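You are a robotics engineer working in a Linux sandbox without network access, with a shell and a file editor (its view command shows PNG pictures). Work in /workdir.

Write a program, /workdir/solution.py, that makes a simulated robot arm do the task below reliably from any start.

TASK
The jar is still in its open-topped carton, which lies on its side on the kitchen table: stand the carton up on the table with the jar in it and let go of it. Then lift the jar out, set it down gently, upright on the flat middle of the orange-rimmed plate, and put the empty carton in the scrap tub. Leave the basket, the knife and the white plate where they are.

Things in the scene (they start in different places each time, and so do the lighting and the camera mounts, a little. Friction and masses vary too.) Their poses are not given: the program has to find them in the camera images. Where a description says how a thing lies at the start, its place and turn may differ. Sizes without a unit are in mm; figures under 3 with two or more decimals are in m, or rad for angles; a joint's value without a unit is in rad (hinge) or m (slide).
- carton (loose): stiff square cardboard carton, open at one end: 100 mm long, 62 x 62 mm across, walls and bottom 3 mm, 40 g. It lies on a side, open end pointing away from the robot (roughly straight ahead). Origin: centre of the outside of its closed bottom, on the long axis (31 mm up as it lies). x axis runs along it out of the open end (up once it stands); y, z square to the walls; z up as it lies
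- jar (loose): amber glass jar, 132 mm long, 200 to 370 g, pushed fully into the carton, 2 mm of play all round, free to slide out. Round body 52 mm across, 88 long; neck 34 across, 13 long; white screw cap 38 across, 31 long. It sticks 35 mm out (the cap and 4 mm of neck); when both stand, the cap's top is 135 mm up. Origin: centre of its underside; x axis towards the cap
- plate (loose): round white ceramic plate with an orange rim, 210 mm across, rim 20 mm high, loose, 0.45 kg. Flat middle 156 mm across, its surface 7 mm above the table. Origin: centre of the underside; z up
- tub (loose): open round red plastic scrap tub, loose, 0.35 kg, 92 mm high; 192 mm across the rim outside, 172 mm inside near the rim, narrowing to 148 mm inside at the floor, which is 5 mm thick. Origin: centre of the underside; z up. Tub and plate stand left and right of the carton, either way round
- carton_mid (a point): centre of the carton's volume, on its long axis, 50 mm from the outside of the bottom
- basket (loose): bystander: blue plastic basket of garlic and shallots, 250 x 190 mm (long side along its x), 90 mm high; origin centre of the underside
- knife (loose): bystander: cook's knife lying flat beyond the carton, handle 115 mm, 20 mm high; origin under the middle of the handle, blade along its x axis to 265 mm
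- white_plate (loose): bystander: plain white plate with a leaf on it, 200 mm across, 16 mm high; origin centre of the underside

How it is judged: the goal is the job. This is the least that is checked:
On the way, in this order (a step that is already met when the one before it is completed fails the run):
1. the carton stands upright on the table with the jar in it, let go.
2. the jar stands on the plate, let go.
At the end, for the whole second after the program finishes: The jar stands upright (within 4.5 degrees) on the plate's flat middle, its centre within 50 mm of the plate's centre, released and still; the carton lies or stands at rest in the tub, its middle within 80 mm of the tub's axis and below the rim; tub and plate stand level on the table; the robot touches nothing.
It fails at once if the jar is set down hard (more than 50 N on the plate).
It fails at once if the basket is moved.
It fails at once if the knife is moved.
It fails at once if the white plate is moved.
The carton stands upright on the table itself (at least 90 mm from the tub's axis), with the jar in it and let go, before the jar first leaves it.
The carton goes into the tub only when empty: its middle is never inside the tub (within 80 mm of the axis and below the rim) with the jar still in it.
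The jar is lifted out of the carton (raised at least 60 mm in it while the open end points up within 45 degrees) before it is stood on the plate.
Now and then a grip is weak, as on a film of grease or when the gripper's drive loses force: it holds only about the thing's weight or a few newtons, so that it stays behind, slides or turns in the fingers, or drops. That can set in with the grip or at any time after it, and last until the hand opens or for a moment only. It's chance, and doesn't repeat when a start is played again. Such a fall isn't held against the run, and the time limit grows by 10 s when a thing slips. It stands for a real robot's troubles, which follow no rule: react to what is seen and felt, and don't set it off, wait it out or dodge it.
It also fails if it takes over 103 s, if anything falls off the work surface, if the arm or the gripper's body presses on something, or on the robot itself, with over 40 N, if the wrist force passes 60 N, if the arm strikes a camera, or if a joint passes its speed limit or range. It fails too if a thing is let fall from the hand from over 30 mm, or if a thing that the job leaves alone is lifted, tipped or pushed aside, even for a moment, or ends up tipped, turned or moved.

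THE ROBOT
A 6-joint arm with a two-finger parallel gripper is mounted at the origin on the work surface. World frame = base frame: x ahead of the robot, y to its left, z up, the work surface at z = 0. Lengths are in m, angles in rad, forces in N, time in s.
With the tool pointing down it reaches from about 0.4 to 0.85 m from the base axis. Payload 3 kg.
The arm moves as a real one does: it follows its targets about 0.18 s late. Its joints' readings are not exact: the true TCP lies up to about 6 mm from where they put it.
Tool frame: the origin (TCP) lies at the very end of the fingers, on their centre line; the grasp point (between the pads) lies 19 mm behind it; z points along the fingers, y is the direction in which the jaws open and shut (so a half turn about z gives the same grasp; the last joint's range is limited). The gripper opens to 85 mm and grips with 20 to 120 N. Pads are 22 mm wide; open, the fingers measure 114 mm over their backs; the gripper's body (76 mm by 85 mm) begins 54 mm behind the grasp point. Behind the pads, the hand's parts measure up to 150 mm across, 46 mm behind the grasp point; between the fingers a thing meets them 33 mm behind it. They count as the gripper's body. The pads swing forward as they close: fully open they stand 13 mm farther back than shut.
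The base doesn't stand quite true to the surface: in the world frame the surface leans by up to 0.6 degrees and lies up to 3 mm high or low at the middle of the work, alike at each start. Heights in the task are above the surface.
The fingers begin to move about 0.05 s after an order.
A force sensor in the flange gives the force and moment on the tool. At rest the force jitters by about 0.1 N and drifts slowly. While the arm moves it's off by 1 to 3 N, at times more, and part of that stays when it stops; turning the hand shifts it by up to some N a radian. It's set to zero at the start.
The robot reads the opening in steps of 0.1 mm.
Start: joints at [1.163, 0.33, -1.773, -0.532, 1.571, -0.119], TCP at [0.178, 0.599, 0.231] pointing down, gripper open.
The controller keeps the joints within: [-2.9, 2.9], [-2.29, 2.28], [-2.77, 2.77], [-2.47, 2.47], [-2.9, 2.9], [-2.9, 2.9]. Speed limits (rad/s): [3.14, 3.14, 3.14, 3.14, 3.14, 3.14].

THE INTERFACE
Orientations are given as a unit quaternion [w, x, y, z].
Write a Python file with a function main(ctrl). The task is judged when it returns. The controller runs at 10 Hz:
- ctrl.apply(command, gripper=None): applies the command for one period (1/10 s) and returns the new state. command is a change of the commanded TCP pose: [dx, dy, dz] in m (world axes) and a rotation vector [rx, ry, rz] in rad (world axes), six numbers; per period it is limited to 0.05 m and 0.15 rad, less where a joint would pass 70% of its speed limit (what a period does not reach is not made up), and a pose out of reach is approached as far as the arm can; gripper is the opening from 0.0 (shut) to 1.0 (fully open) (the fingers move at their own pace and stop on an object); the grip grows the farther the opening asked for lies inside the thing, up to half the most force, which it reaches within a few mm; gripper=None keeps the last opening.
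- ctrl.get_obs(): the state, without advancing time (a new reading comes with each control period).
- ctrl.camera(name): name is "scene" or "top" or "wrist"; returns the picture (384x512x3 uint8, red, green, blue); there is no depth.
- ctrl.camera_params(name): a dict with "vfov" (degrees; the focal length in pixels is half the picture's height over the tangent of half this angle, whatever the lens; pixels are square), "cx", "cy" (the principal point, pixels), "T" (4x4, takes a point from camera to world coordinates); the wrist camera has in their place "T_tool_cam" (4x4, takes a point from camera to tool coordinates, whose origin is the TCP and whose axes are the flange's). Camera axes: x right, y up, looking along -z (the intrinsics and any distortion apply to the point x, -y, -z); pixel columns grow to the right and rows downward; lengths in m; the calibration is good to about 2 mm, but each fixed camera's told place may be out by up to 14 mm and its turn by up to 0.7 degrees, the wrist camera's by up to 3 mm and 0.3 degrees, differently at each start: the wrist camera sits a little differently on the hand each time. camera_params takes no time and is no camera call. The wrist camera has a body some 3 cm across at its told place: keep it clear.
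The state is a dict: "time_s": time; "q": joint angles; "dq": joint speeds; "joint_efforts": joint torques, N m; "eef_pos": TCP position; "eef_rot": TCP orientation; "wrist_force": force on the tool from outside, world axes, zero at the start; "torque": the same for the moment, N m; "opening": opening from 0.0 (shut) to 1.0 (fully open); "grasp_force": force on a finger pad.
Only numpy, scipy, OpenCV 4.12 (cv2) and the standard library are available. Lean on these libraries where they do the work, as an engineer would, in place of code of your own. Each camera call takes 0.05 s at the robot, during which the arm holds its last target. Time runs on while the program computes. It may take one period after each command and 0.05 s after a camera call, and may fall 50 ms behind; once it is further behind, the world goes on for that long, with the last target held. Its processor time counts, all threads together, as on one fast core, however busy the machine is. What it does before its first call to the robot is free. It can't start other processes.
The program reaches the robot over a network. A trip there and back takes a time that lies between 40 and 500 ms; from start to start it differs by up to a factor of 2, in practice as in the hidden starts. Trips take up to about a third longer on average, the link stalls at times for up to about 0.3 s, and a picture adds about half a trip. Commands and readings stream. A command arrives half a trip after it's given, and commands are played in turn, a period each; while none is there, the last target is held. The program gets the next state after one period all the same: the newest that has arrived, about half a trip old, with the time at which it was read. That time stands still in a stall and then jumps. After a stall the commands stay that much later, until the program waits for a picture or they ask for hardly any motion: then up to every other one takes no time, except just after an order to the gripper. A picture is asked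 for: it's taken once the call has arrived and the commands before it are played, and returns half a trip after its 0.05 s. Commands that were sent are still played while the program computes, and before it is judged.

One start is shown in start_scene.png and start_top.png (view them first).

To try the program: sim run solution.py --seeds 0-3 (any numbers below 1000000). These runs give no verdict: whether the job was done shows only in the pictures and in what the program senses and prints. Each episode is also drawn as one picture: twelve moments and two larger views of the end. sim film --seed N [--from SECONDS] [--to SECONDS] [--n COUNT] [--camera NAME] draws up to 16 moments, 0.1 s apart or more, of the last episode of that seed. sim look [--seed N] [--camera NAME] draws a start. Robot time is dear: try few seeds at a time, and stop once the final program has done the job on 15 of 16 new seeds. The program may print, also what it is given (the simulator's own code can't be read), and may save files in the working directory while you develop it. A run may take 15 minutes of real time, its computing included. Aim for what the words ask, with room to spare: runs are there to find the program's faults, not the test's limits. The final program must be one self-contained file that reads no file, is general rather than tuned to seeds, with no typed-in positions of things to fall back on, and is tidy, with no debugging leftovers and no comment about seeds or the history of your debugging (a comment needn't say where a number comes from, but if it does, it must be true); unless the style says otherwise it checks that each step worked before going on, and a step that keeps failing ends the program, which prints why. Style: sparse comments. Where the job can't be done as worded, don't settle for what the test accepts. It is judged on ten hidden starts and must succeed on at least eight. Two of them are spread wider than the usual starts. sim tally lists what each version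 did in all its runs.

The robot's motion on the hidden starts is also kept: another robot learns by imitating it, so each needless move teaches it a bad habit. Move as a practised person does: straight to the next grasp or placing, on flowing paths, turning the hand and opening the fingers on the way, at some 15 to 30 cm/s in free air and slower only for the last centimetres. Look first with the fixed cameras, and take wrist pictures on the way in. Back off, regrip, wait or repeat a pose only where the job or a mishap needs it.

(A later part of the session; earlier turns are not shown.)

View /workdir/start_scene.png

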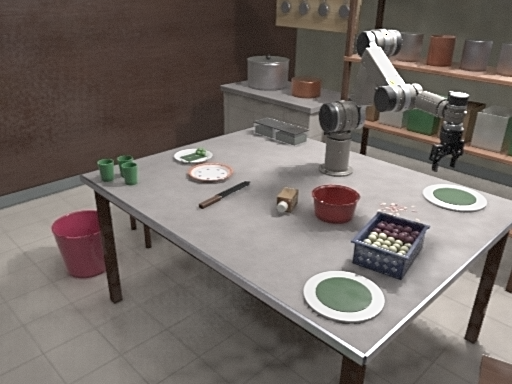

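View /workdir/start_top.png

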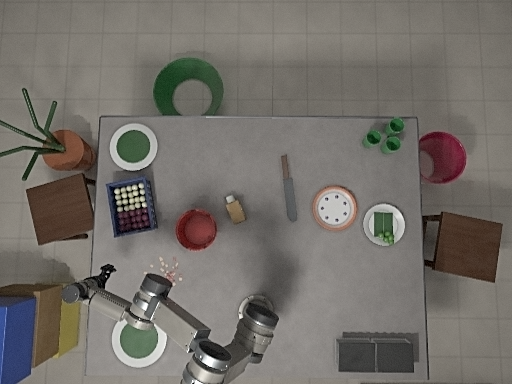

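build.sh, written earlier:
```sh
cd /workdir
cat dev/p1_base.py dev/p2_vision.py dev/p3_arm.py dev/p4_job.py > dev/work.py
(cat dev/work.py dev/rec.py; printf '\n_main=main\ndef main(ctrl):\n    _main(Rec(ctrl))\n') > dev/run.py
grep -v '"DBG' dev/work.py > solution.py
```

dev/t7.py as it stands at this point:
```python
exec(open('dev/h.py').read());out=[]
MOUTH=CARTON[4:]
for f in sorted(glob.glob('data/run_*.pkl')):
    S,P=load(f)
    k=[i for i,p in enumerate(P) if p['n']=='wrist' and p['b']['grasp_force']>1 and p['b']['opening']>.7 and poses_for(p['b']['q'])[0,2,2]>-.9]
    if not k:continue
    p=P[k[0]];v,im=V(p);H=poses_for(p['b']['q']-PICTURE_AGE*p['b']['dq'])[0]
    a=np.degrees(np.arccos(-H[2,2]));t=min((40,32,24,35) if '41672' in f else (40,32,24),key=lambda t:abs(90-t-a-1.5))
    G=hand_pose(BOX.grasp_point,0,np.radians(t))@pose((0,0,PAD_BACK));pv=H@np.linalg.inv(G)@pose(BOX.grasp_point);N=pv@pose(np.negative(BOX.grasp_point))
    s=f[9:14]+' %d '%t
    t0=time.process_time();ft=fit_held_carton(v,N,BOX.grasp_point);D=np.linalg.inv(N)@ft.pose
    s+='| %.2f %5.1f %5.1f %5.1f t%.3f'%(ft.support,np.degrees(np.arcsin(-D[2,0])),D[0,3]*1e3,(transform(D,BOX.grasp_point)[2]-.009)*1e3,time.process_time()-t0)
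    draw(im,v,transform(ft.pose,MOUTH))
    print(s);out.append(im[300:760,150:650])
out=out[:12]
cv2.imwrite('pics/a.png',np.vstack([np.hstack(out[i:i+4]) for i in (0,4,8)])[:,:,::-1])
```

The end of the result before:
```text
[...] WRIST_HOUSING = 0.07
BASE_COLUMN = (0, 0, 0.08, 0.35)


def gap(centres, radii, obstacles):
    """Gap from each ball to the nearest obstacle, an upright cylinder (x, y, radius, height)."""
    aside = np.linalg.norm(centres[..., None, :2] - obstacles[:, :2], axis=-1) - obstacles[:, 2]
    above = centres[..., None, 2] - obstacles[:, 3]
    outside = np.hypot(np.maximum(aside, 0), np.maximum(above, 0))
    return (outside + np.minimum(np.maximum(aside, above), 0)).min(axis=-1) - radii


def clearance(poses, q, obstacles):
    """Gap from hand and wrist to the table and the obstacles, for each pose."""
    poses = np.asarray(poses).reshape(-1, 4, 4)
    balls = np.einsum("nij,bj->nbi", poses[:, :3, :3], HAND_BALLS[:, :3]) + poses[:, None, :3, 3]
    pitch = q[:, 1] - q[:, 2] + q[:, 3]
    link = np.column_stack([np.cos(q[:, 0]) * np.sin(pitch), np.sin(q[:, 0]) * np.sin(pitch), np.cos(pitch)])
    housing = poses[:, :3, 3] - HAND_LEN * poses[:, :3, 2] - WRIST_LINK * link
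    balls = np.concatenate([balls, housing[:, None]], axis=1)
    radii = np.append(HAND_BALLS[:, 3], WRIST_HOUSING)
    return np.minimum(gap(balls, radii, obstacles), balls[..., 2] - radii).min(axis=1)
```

```bash
cd /workdir && python3 -c "
import cv2,numpy as np
rows=[]
for f in ['part_3_15','part_4_60','part_5_64']:
    im=cv2.imread(f'pics/{f}.png'); a,b=im[:,:600],im[:,600:]
    c=lambda x: cv2.resize(x[150:320,100:490],None,fx=2,fy=2,interpolation=cv2.INTER_CUBIC)
    d=np.clip(128+4*(cv2.cvtColor(b,6).astype(int)-cv2.cvtColor(a,6)),0,255).astype('uint8')
    rows.append(np.hstack([c(a),c(cv2.cvtColor(d,8))]))
cv2.imwrite('pics/a.png',np.vstack(rows))"
```

View /workdir/pics/a.png

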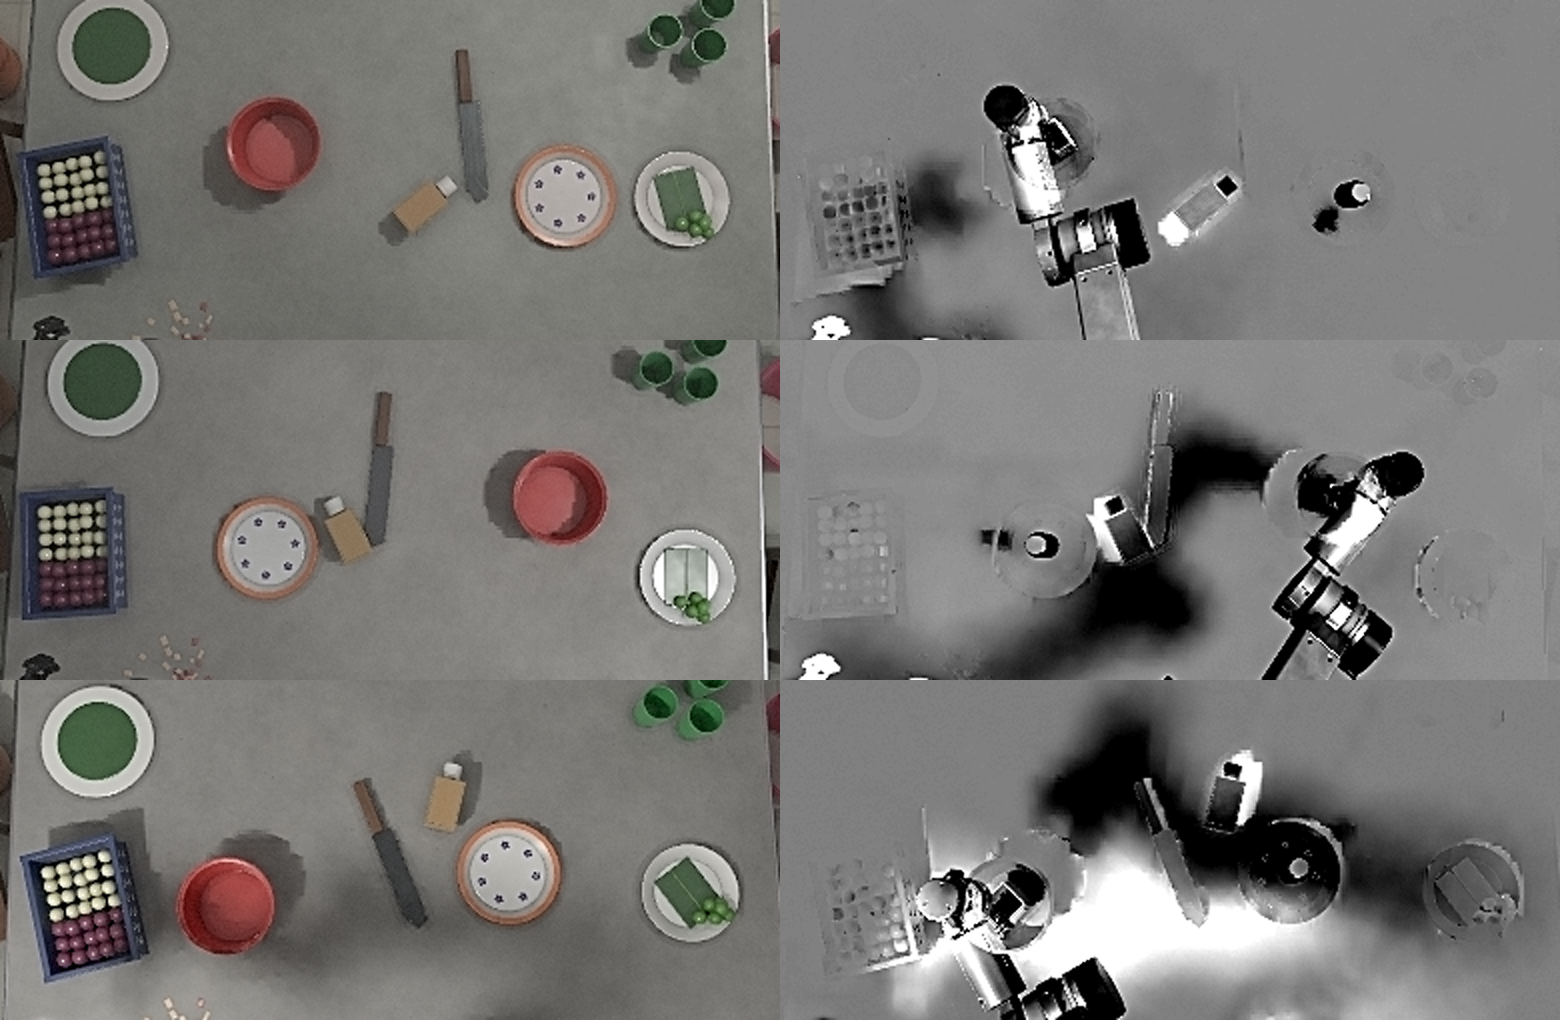

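```bash
cd /workdir && sim film --seed 60 --from 3.8 --to 8.3 --n 16 --camera wrist; sim film --seed 60 --from 4.6 --to 7.9 --n 12 --camera scene; cat dev/p2_vision.py | sed -n '/def find_knife/,$p'; cat dev/offline.py dev/build.sh dev/rec.py; ls data | head -60
```

```text
picture: /workdir/pics/part_9_60.png
picture: /workdir/pics/part_10_60.png
def find_knife(view):
    """Obstacles along the knife: a brown handle in line with a bluish blade."""
    along = np.linspace(-0.05, 0.25, 16)
    angle = np.radians(np.arange(0, 360, 1.5))
    axes = np.column_stack([np.cos(angle), np.sin(angle), 0 * angle])
    best, best_score = None, 1.0
    for blob in view.blobs(view.coloured(ORANGE, 0.1), 0.02, 0.0008):
        if blob.area > 0.008:
            continue
        lines = blob.centre * (1, 1, 0.5) + along[:, None] * axes[:, None]
        warmth = np.nan_to_num(view.sample(view.warmth, view.project(lines)))
        scores = np.minimum(np.clip(-warmth[:, along > 0.08], -10, 15).mean(axis=1),
                            np.clip(warmth[:, along < 0.045], 0, 25).mean(axis=1))
        if scores.max() > best_score:
            best, best_score = lines[scores.argmax()], scores.max()
    if best is None:
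        return np.empty((0, 4))
    return np.column_stack([best[:, :2], np.where(along[:, None] < 0.06, (0.018, 0.02), (0.028, 0.006))])


import time,pickle,glob
exec(open('dev/work.py').read())
np.set_printoptions(precision=3,suppress=True,linewidth=160)
d=pickle.load(open('data/start_4167253.pkl','rb'))
class C:
    def __init__(s,im):s.im=im
    def get_obs(s):return d['obs']
    def camera(s,n):return s.im
    def camera_params(s,n):return d['top_p']
for i in range(3,100):
    t=time.process_time()
    j=Job(C(cv2.imread(f'looks/top_{i}.png')[:,:,::-1].copy()));t1=time.process_time()
    p=j.plan_tipping(BOX,j.carton);t2=time.process_time()
    H=np.array([j.carton]+p.path)@p.grasp;q=joints_for(H)
    print(i,len(j.knife),transform(j.carton,centre(CARTON))[:2],'yaw',round(np.degrees(heading(j.carton))),round(np.degrees(heading(p.path[-1]))),'tilt',round(np.degrees(np.arccos(-p.grasp[2,2]))),'move',(p.path[-1][:2,3]-transform(j.carton,centre(CARTON))[:2]),'jm %.2f cl %.3f %.3f t %.3f %.3f'%(joint_margin(q).min(),clearance(H,q,j.obstacles([BOX]))[0],clearance(H,q,j.obstacles([BOX]))[2:].min(),t1-t,t2-t1),q[-1])
cd /workdir
cat dev/p1_base.py dev/p2_vision.py dev/p3_arm.py dev/p4_job.py > dev/work.py
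(cat dev/work.py dev/rec.py; printf '\n_main=main\ndef main(ctrl):\n    _main(Rec(ctrl))\n') > dev/run.py
grep -v '"DBG' dev/work.py > solution.py
import pickle,numpy as np
class Rec:
    def __init__(s,c):
        s.c=c;s.log=[];s.pics=[];s.g=1.0
        s.name='data/run_%d.pkl'%int(abs(c.camera_params('top')['T'][0][3])*1e5);print('log',s.name)
        s.f=open(s.name,'wb')
    def put(s,k,x): pickle.dump((k,x),s.f);s.f.flush()
    def apply(s,cmd,gripper=None):
        if gripper is not None:s.g=gripper
        o=s.c.apply(cmd,gripper);s.put('s',dict(o,cmd=np.array(cmd),g=s.g));return o
    def get_obs(s):return s.c.get_obs()
    def camera_params(s,n):return s.c.camera_params(n)
    def camera(s,n):
        a=s.c.get_obs();im=s.c.camera(n);s.put('p',dict(n=n,im=im,a=a,b=s.c.get_obs(),par=s.c.camera_params(n)));return im
def load(n):
    f=open(n,'rb');S=[];P=[]
    while True:
        try:k,x=pickle.load(f)
        except EOFError:break
        (S if k=='s' else P).append(x)
    return S,P
exp2.pkl
explore.pkl
keep2_40883.pkl
keep_40342.pkl
keep_40883.pkl
keep_42521.pkl
keep_42758.pkl
run_39198.pkl
run_39601.pkl
run_40190.pkl
run_40295.pkl
run_40342.pkl
run_40418.pkl
run_40498.pkl
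run_40523.pkl
run_40594.pkl
run_40883.pkl
run_40885.pkl
run_41160.pkl
run_41499.pkl
run_41561.pkl
run_41672.pkl
run_42086.pkl
run_42261.pkl
run_42326.pkl
run_42477.pkl
run_42504.pkl
run_42521.pkl
run_42758.pkl
run_43083.pkl
run_43366.pkl
start_3892924.pkl
start_4167253.pkl
```

View /workdir/pics/part_9_60.png

View /workdir/pics/part_10_60.png

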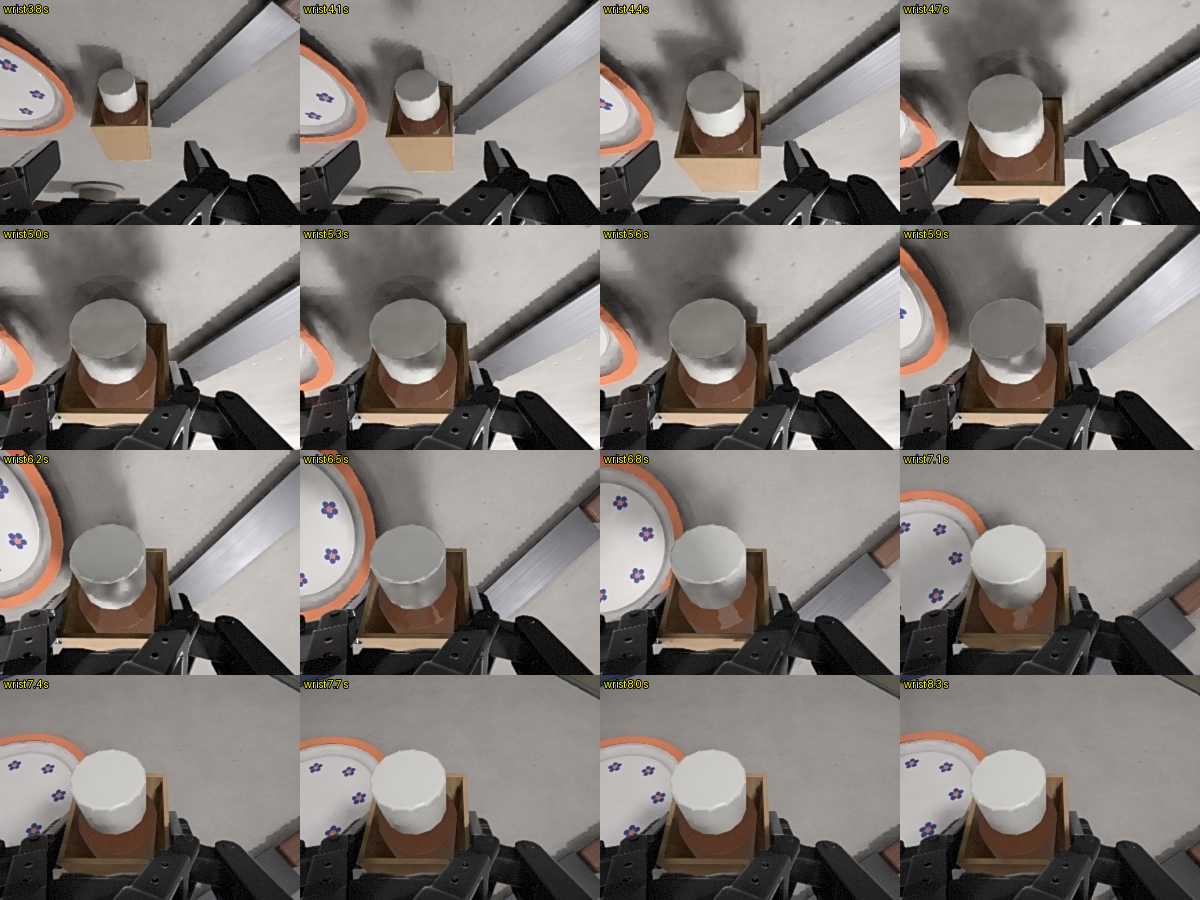

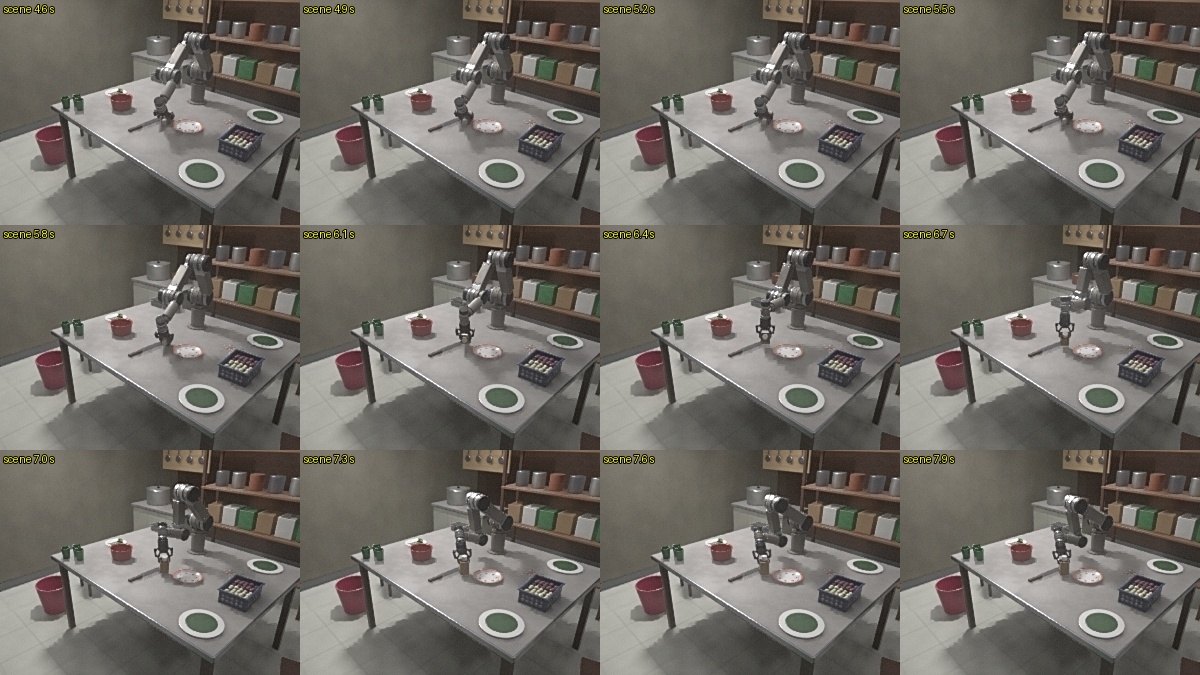

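```bash
cd /workdir && for r in "0 0.1" "0.5 2.5" "10.5 28"; do set -- $r; sim film --seed 60 --from $1 --to $2 --n 2 --camera top; done; for r in "2.5 5.0" "5.4 5.7" "6.0 6.3" "6.8 10.5"; do set -- $r; sim film --seed 60 --from $1 --to $2 --n 2 --camera scene; done; python3 -c "
import cv2,numpy as np
def fr(ns):
    for n in ns:
        im=cv2.imread(f'pics/part_{n}_60.png'); yield im[:,:600]; yield im[:,600:]
T=[cv2.resize(x[165:270,250:330],None,fx=3,fy=3,interpolation=cv2.INTER_CUBIC) for x in fr([11,12,13])]
g=lambda x:cv2.cvtColor(x,6).astype(int)
D=[cv2.cvtColor(np.clip(128+4*(g(x)-g(T[0])),0,255).astype('uint8'),8) for x in T]
S=[cv2.resize(x[225:275,245:335],None,fx=4,fy=4,interpolation=cv2.INTER_CUBIC) for x in fr([14,15,16,17])]
E=[cv2.cvtColor(np.clip(128+4*(g(x)-g(S[0])),0,255).astype('uint8'),8) for x in S]
cv2.imwrite('pics/a.png',np.vstack([np.hstack(T),np.hstack(D),np.hstack(E[:4]),np.hstack(E[4:])]))"
```

View /workdir/pics/a.png

```text
picture: /workdir/pics/part_11_60.png
picture: /workdir/pics/part_12_60.png
picture: /workdir/pics/part_13_60.png
picture: /workdir/pics/part_14_60.png
picture: /workdir/pics/part_15_60.png
picture: /workdir/pics/part_16_60.png
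picture: /workdir/pics/part_17_60.png
```

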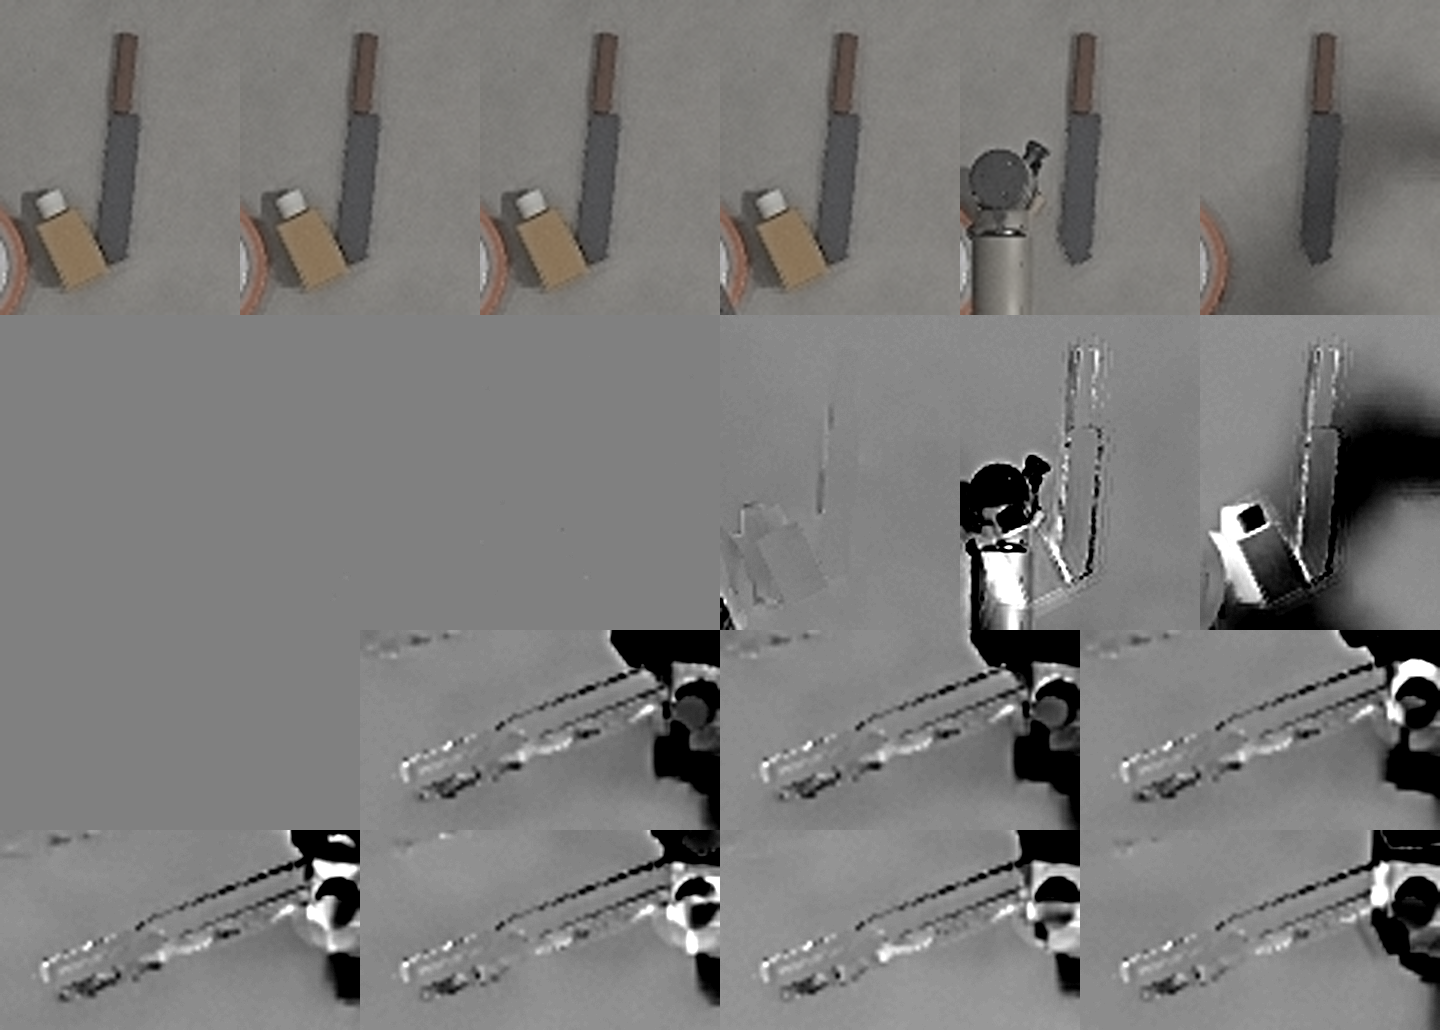

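```bash
cd /workdir && for r in "4.0 4.4" "4.5 4.6" "4.7 4.8" "4.9 5.0"; do set -- $r; sim film --seed 60 --from $1 --to $2 --n 2 --camera scene; done; sim film --seed 60 --from 4.6 --to 4.9 --n 4 --camera wrist;  python3 -c "
import cv2,numpy as np
def fr(ns):
    for n in ns:
        im=cv2.imread(f'pics/part_{n}_60.png'); yield im[:,:600]; yield im[:,600:]
g=lambda x:cv2.cvtColor(x,6).astype(int)
S=[cv2.resize(x[225:275,255:345],None,fx=4,fy=4,interpolation=cv2.INTER_CUBIC) for x in fr([18,19,20,21])]
E=[cv2.cvtColor(np.clip(128+4*(g(x)-g(S[0])),0,255).astype('uint8'),8) for x in S]
cv2.imwrite('pics/a.png',np.vstack([np.hstack(S[:4]),np.hstack(E[:4]),np.hstack(S[4:]),np.hstack(E[4:])]))"
cat > dev/t10.py <<'E'
import glob,cv2
exec(open('dev/work.py').read()); exec(open('dev/rec.py').read())
np.set_printoptions(precision=4,suppress=True,linewidth=160)
ref=cv2.imread('looks/top_60.png')[:,:,::-1].astype(int)
for f in glob.glob('data/run_*.pkl'):
    S,P=load(f)
    if P and np.abs(P[0]['im']-ref).mean()<4:
        print(f)
        for s in S:
            if 3.8<s['time_s']<6: print(round(s['time_s'],2),np.array(s['eef_pos']),round(s['opening']*85,1),round(s['grasp_force']),np.round(s['wrist_force'],1))
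E
python3 dev/t10.py
```

View /workdir/pics/a.png

View /workdir/pics/part_22_60.png

```text
picture: /workdir/pics/part_18_60.png
picture: /workdir/pics/part_19_60.png
picture: /workdir/pics/part_20_60.png
picture: /workdir/pics/part_21_60.png
picture: /workdir/pics/part_22_60.png
data/run_43366.pkl
3.83 [0.5705 0.112  0.1094] 85.0 0 [-2.5 -0.7  1.8]
3.91 [0.5667 0.1112 0.1035] 85.0 0 [-2.2 -1.3  0.3]
4.03 [0.5576 0.1091 0.0938] 85.0 0 [-1.3 -2.1  1. ]
4.11 [0.549  0.1071 0.0852] 85.0 0 [-3.9 -0.6  1.7]
4.22 [0.5371 0.1044 0.0731] 85.0 0 [-2.7 -0.5  1. ]
4.31 [0.5281 0.1021 0.0633] 85.0 0 [-3.6 -1.1  0.5]
4.42 [0.5184 0.0979 0.0516] 85.0 0 [-0.7 -1.5  2.7]
4.52 [0.5114 0.0945 0.0426] 85.0 0 [-2.6 -1.5  0.6]
4.62 [0.5043 0.091  0.0335] 85.0 0 [-2.5 -1.8  0.6]
4.71 [0.5005 0.089  0.0287] 85.0 0 [-2.3 -1.1  0.7]
4.83 [0.4982 0.0875 0.0264] 78.3 0 [-1.9 -1.1  1. ]
4.91 [0.4978 0.0872 0.0262] 67.2 2 [-2.1  6.2  4.2]
5.03 [0.4981 0.0872 0.0268] 61.4 28 [-2.4 -0.3 -2.3]
5.12 [0.4983 0.0872 0.027 ] 61.4 28 [-2.  -1.  -3.1]
5.22 [0.4984 0.0872 0.0272] 61.4 28 [-1.9 -1.  -3.3]
5.32 [0.4985 0.0873 0.0274] 61.4 28 [-2.2 -1.  -3.1]
5.42 [0.4989 0.0873 0.0284] 61.4 28 [-2.  -0.9 -3.3]
5.53 [0.4982 0.0872 0.0314] 61.4 28 [-3.7 -1.3 -4.7]
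5.62 [0.5    0.0874 0.0382] 60.8 65 [-1.  -0.8 -3.7]
5.72 [0.499  0.0871 0.0467] 60.8 65 [-3.4 -0.8 -3.6]
5.79 [0.5007 0.0876 0.0519] 60.8 65 [-2.9 -1.2 -4.1]
5.92 [0.5048 0.0901 0.0606] 60.8 65 [-1.7 -2.4 -4.2]
```

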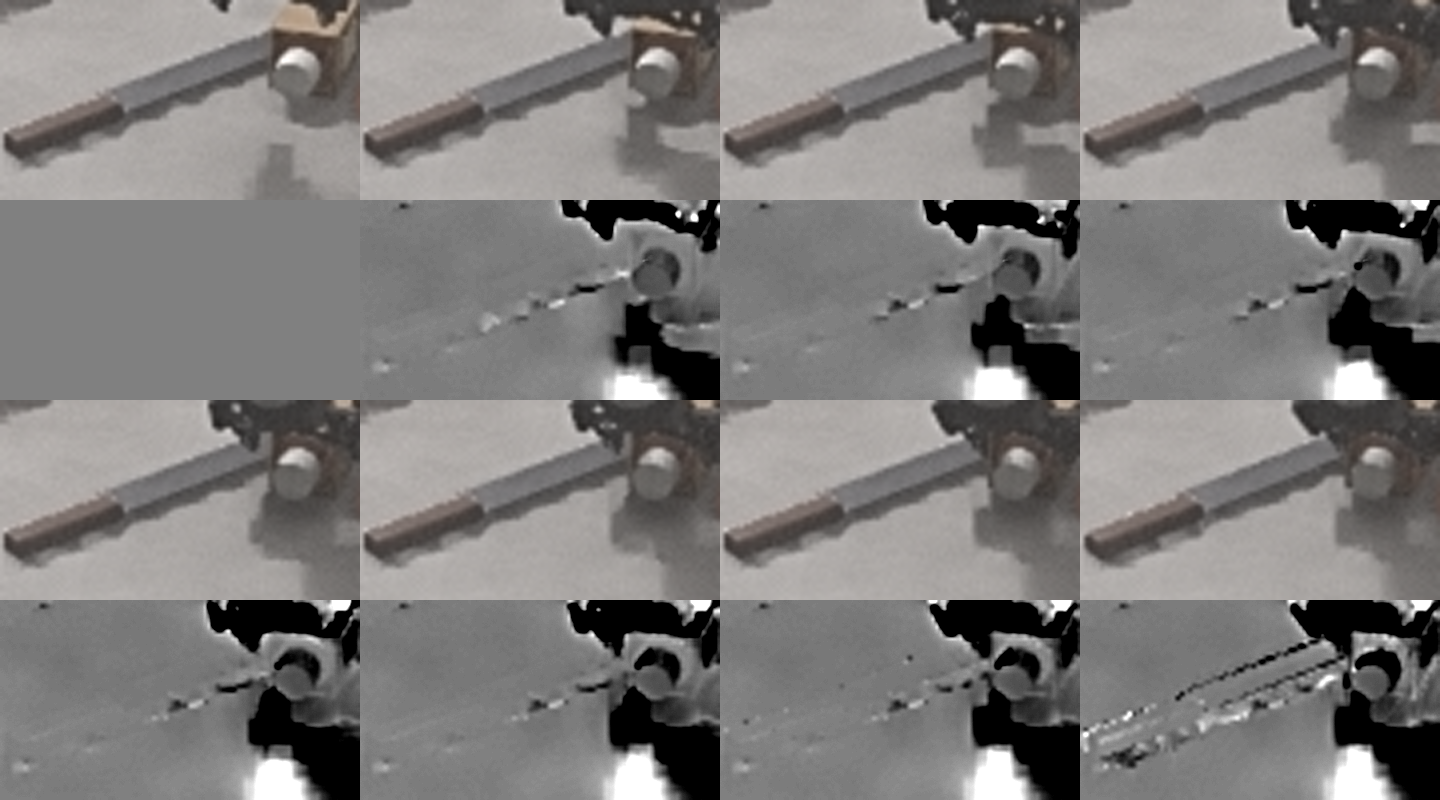

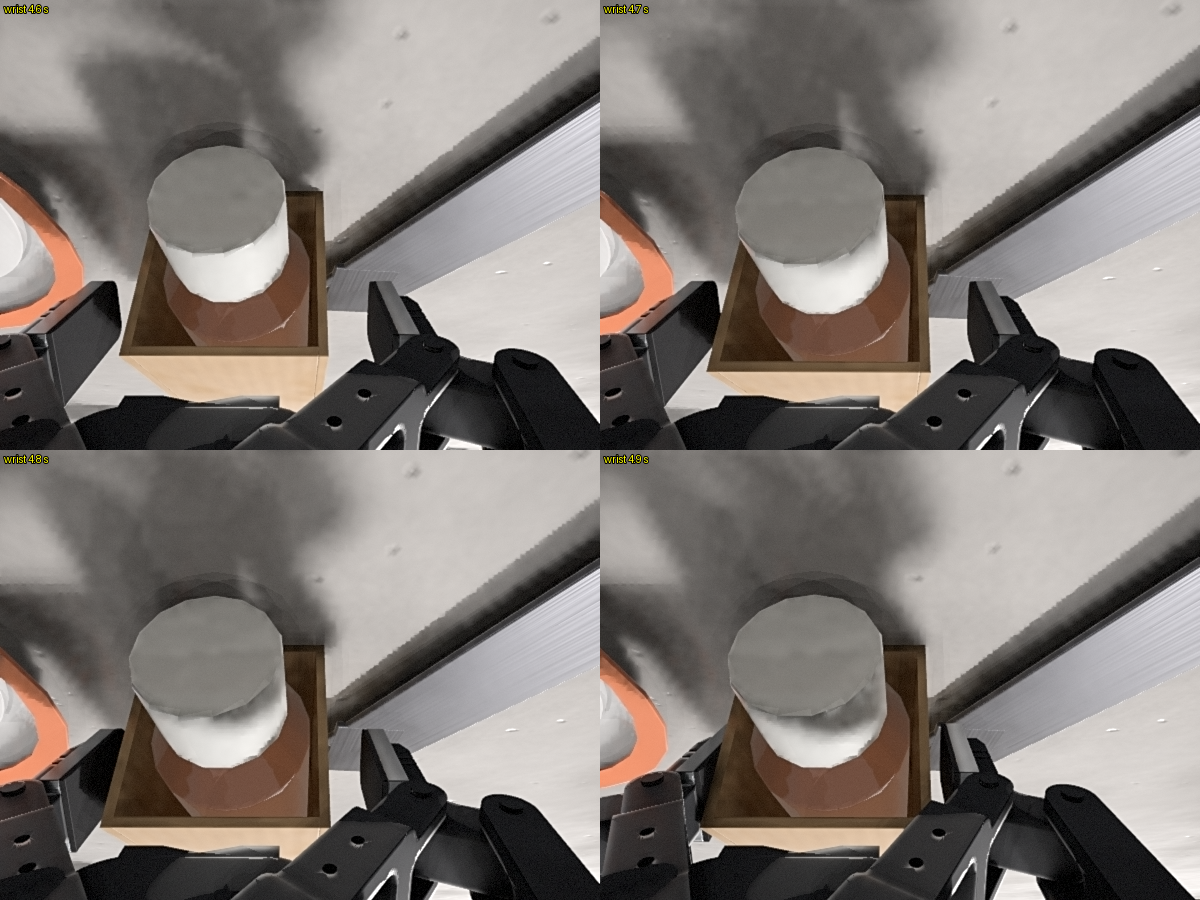

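```bash
cd /workdir && cat > dev/t11.py <<'E'
import pickle
exec(open('solution.py').read())
d=pickle.load(open('data/start_4167253.pkl','rb'))
class C:
    def __init__(s,im):s.im=im
    def get_obs(s):return d['obs']
    def camera(s,n):return s.im
    def camera_params(s,n):return d['top_p']
R=[]
for i in [*range(3,100),*range(200,216)]:
    j=Job(C(cv2.imread(f'looks/top_{i}.png')[:,:,::-1].copy()))
    if not len(j.knife): print('no knife',i); continue
    k=np.column_stack([j.knife[:,:2],np.full(len(j.knife),.031)])
    L=transform(np.linalg.inv(j.carton),k)
    g=np.hypot(np.maximum(np.abs(L[:,0]-.05)-.05,0),np.maximum(np.abs(L[:,1])-.031,0))-j.knife[:,2]
    R.append((g.min(),i,L[g.argmin(),:2].round(3)))
R.sort(key=lambda r:r[0])
for r in R[:16]: print(round(r[0]*1000),r[1],r[2])
print(len(R))
T=[]
for r in R[:8]:
    im=cv2.imread(f'looks/top_{r[1]}.png')[135:265,195:315]; im=cv2.resize(im,None,fx=3,fy=3,interpolation=cv2.INTER_CUBIC); cv2.putText(im,str(r[1]),(5,20),0,.7,(0,255,255),2);T.append(im)
cv2.imwrite('pics/a.png',np.vstack([np.hstack(T[:4]),np.hstack(T[4:])]))
E
python3 dev/t11.py
```

View /workdir/pics/a.png

```text
-4 92 [ 0.112 -0.052]
-2 22 [ 0.066 -0.057]
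-2 16 [ 0.108 -0.056]
-2 32 [ 0.093 -0.057]
-2 65 [ 0.095 -0.057]
1 73 [ 0.104 -0.06 ]
1 201 [-0.003 -0.06 ]
2 203 [ 0.118 -0.055]
2 10 [ 0.111 -0.059]
4 206 [ 0.096 -0.063]
4 81 [ 0.024 -0.063]
5 210 [-0.006 -0.064]
8 11 [ 0.135 -0.042]
15 56 [ 0.012 -0.074]
16 51 [ 0.125 -0.068]
19 61 [ 0.127 -0.07 ]
113
```

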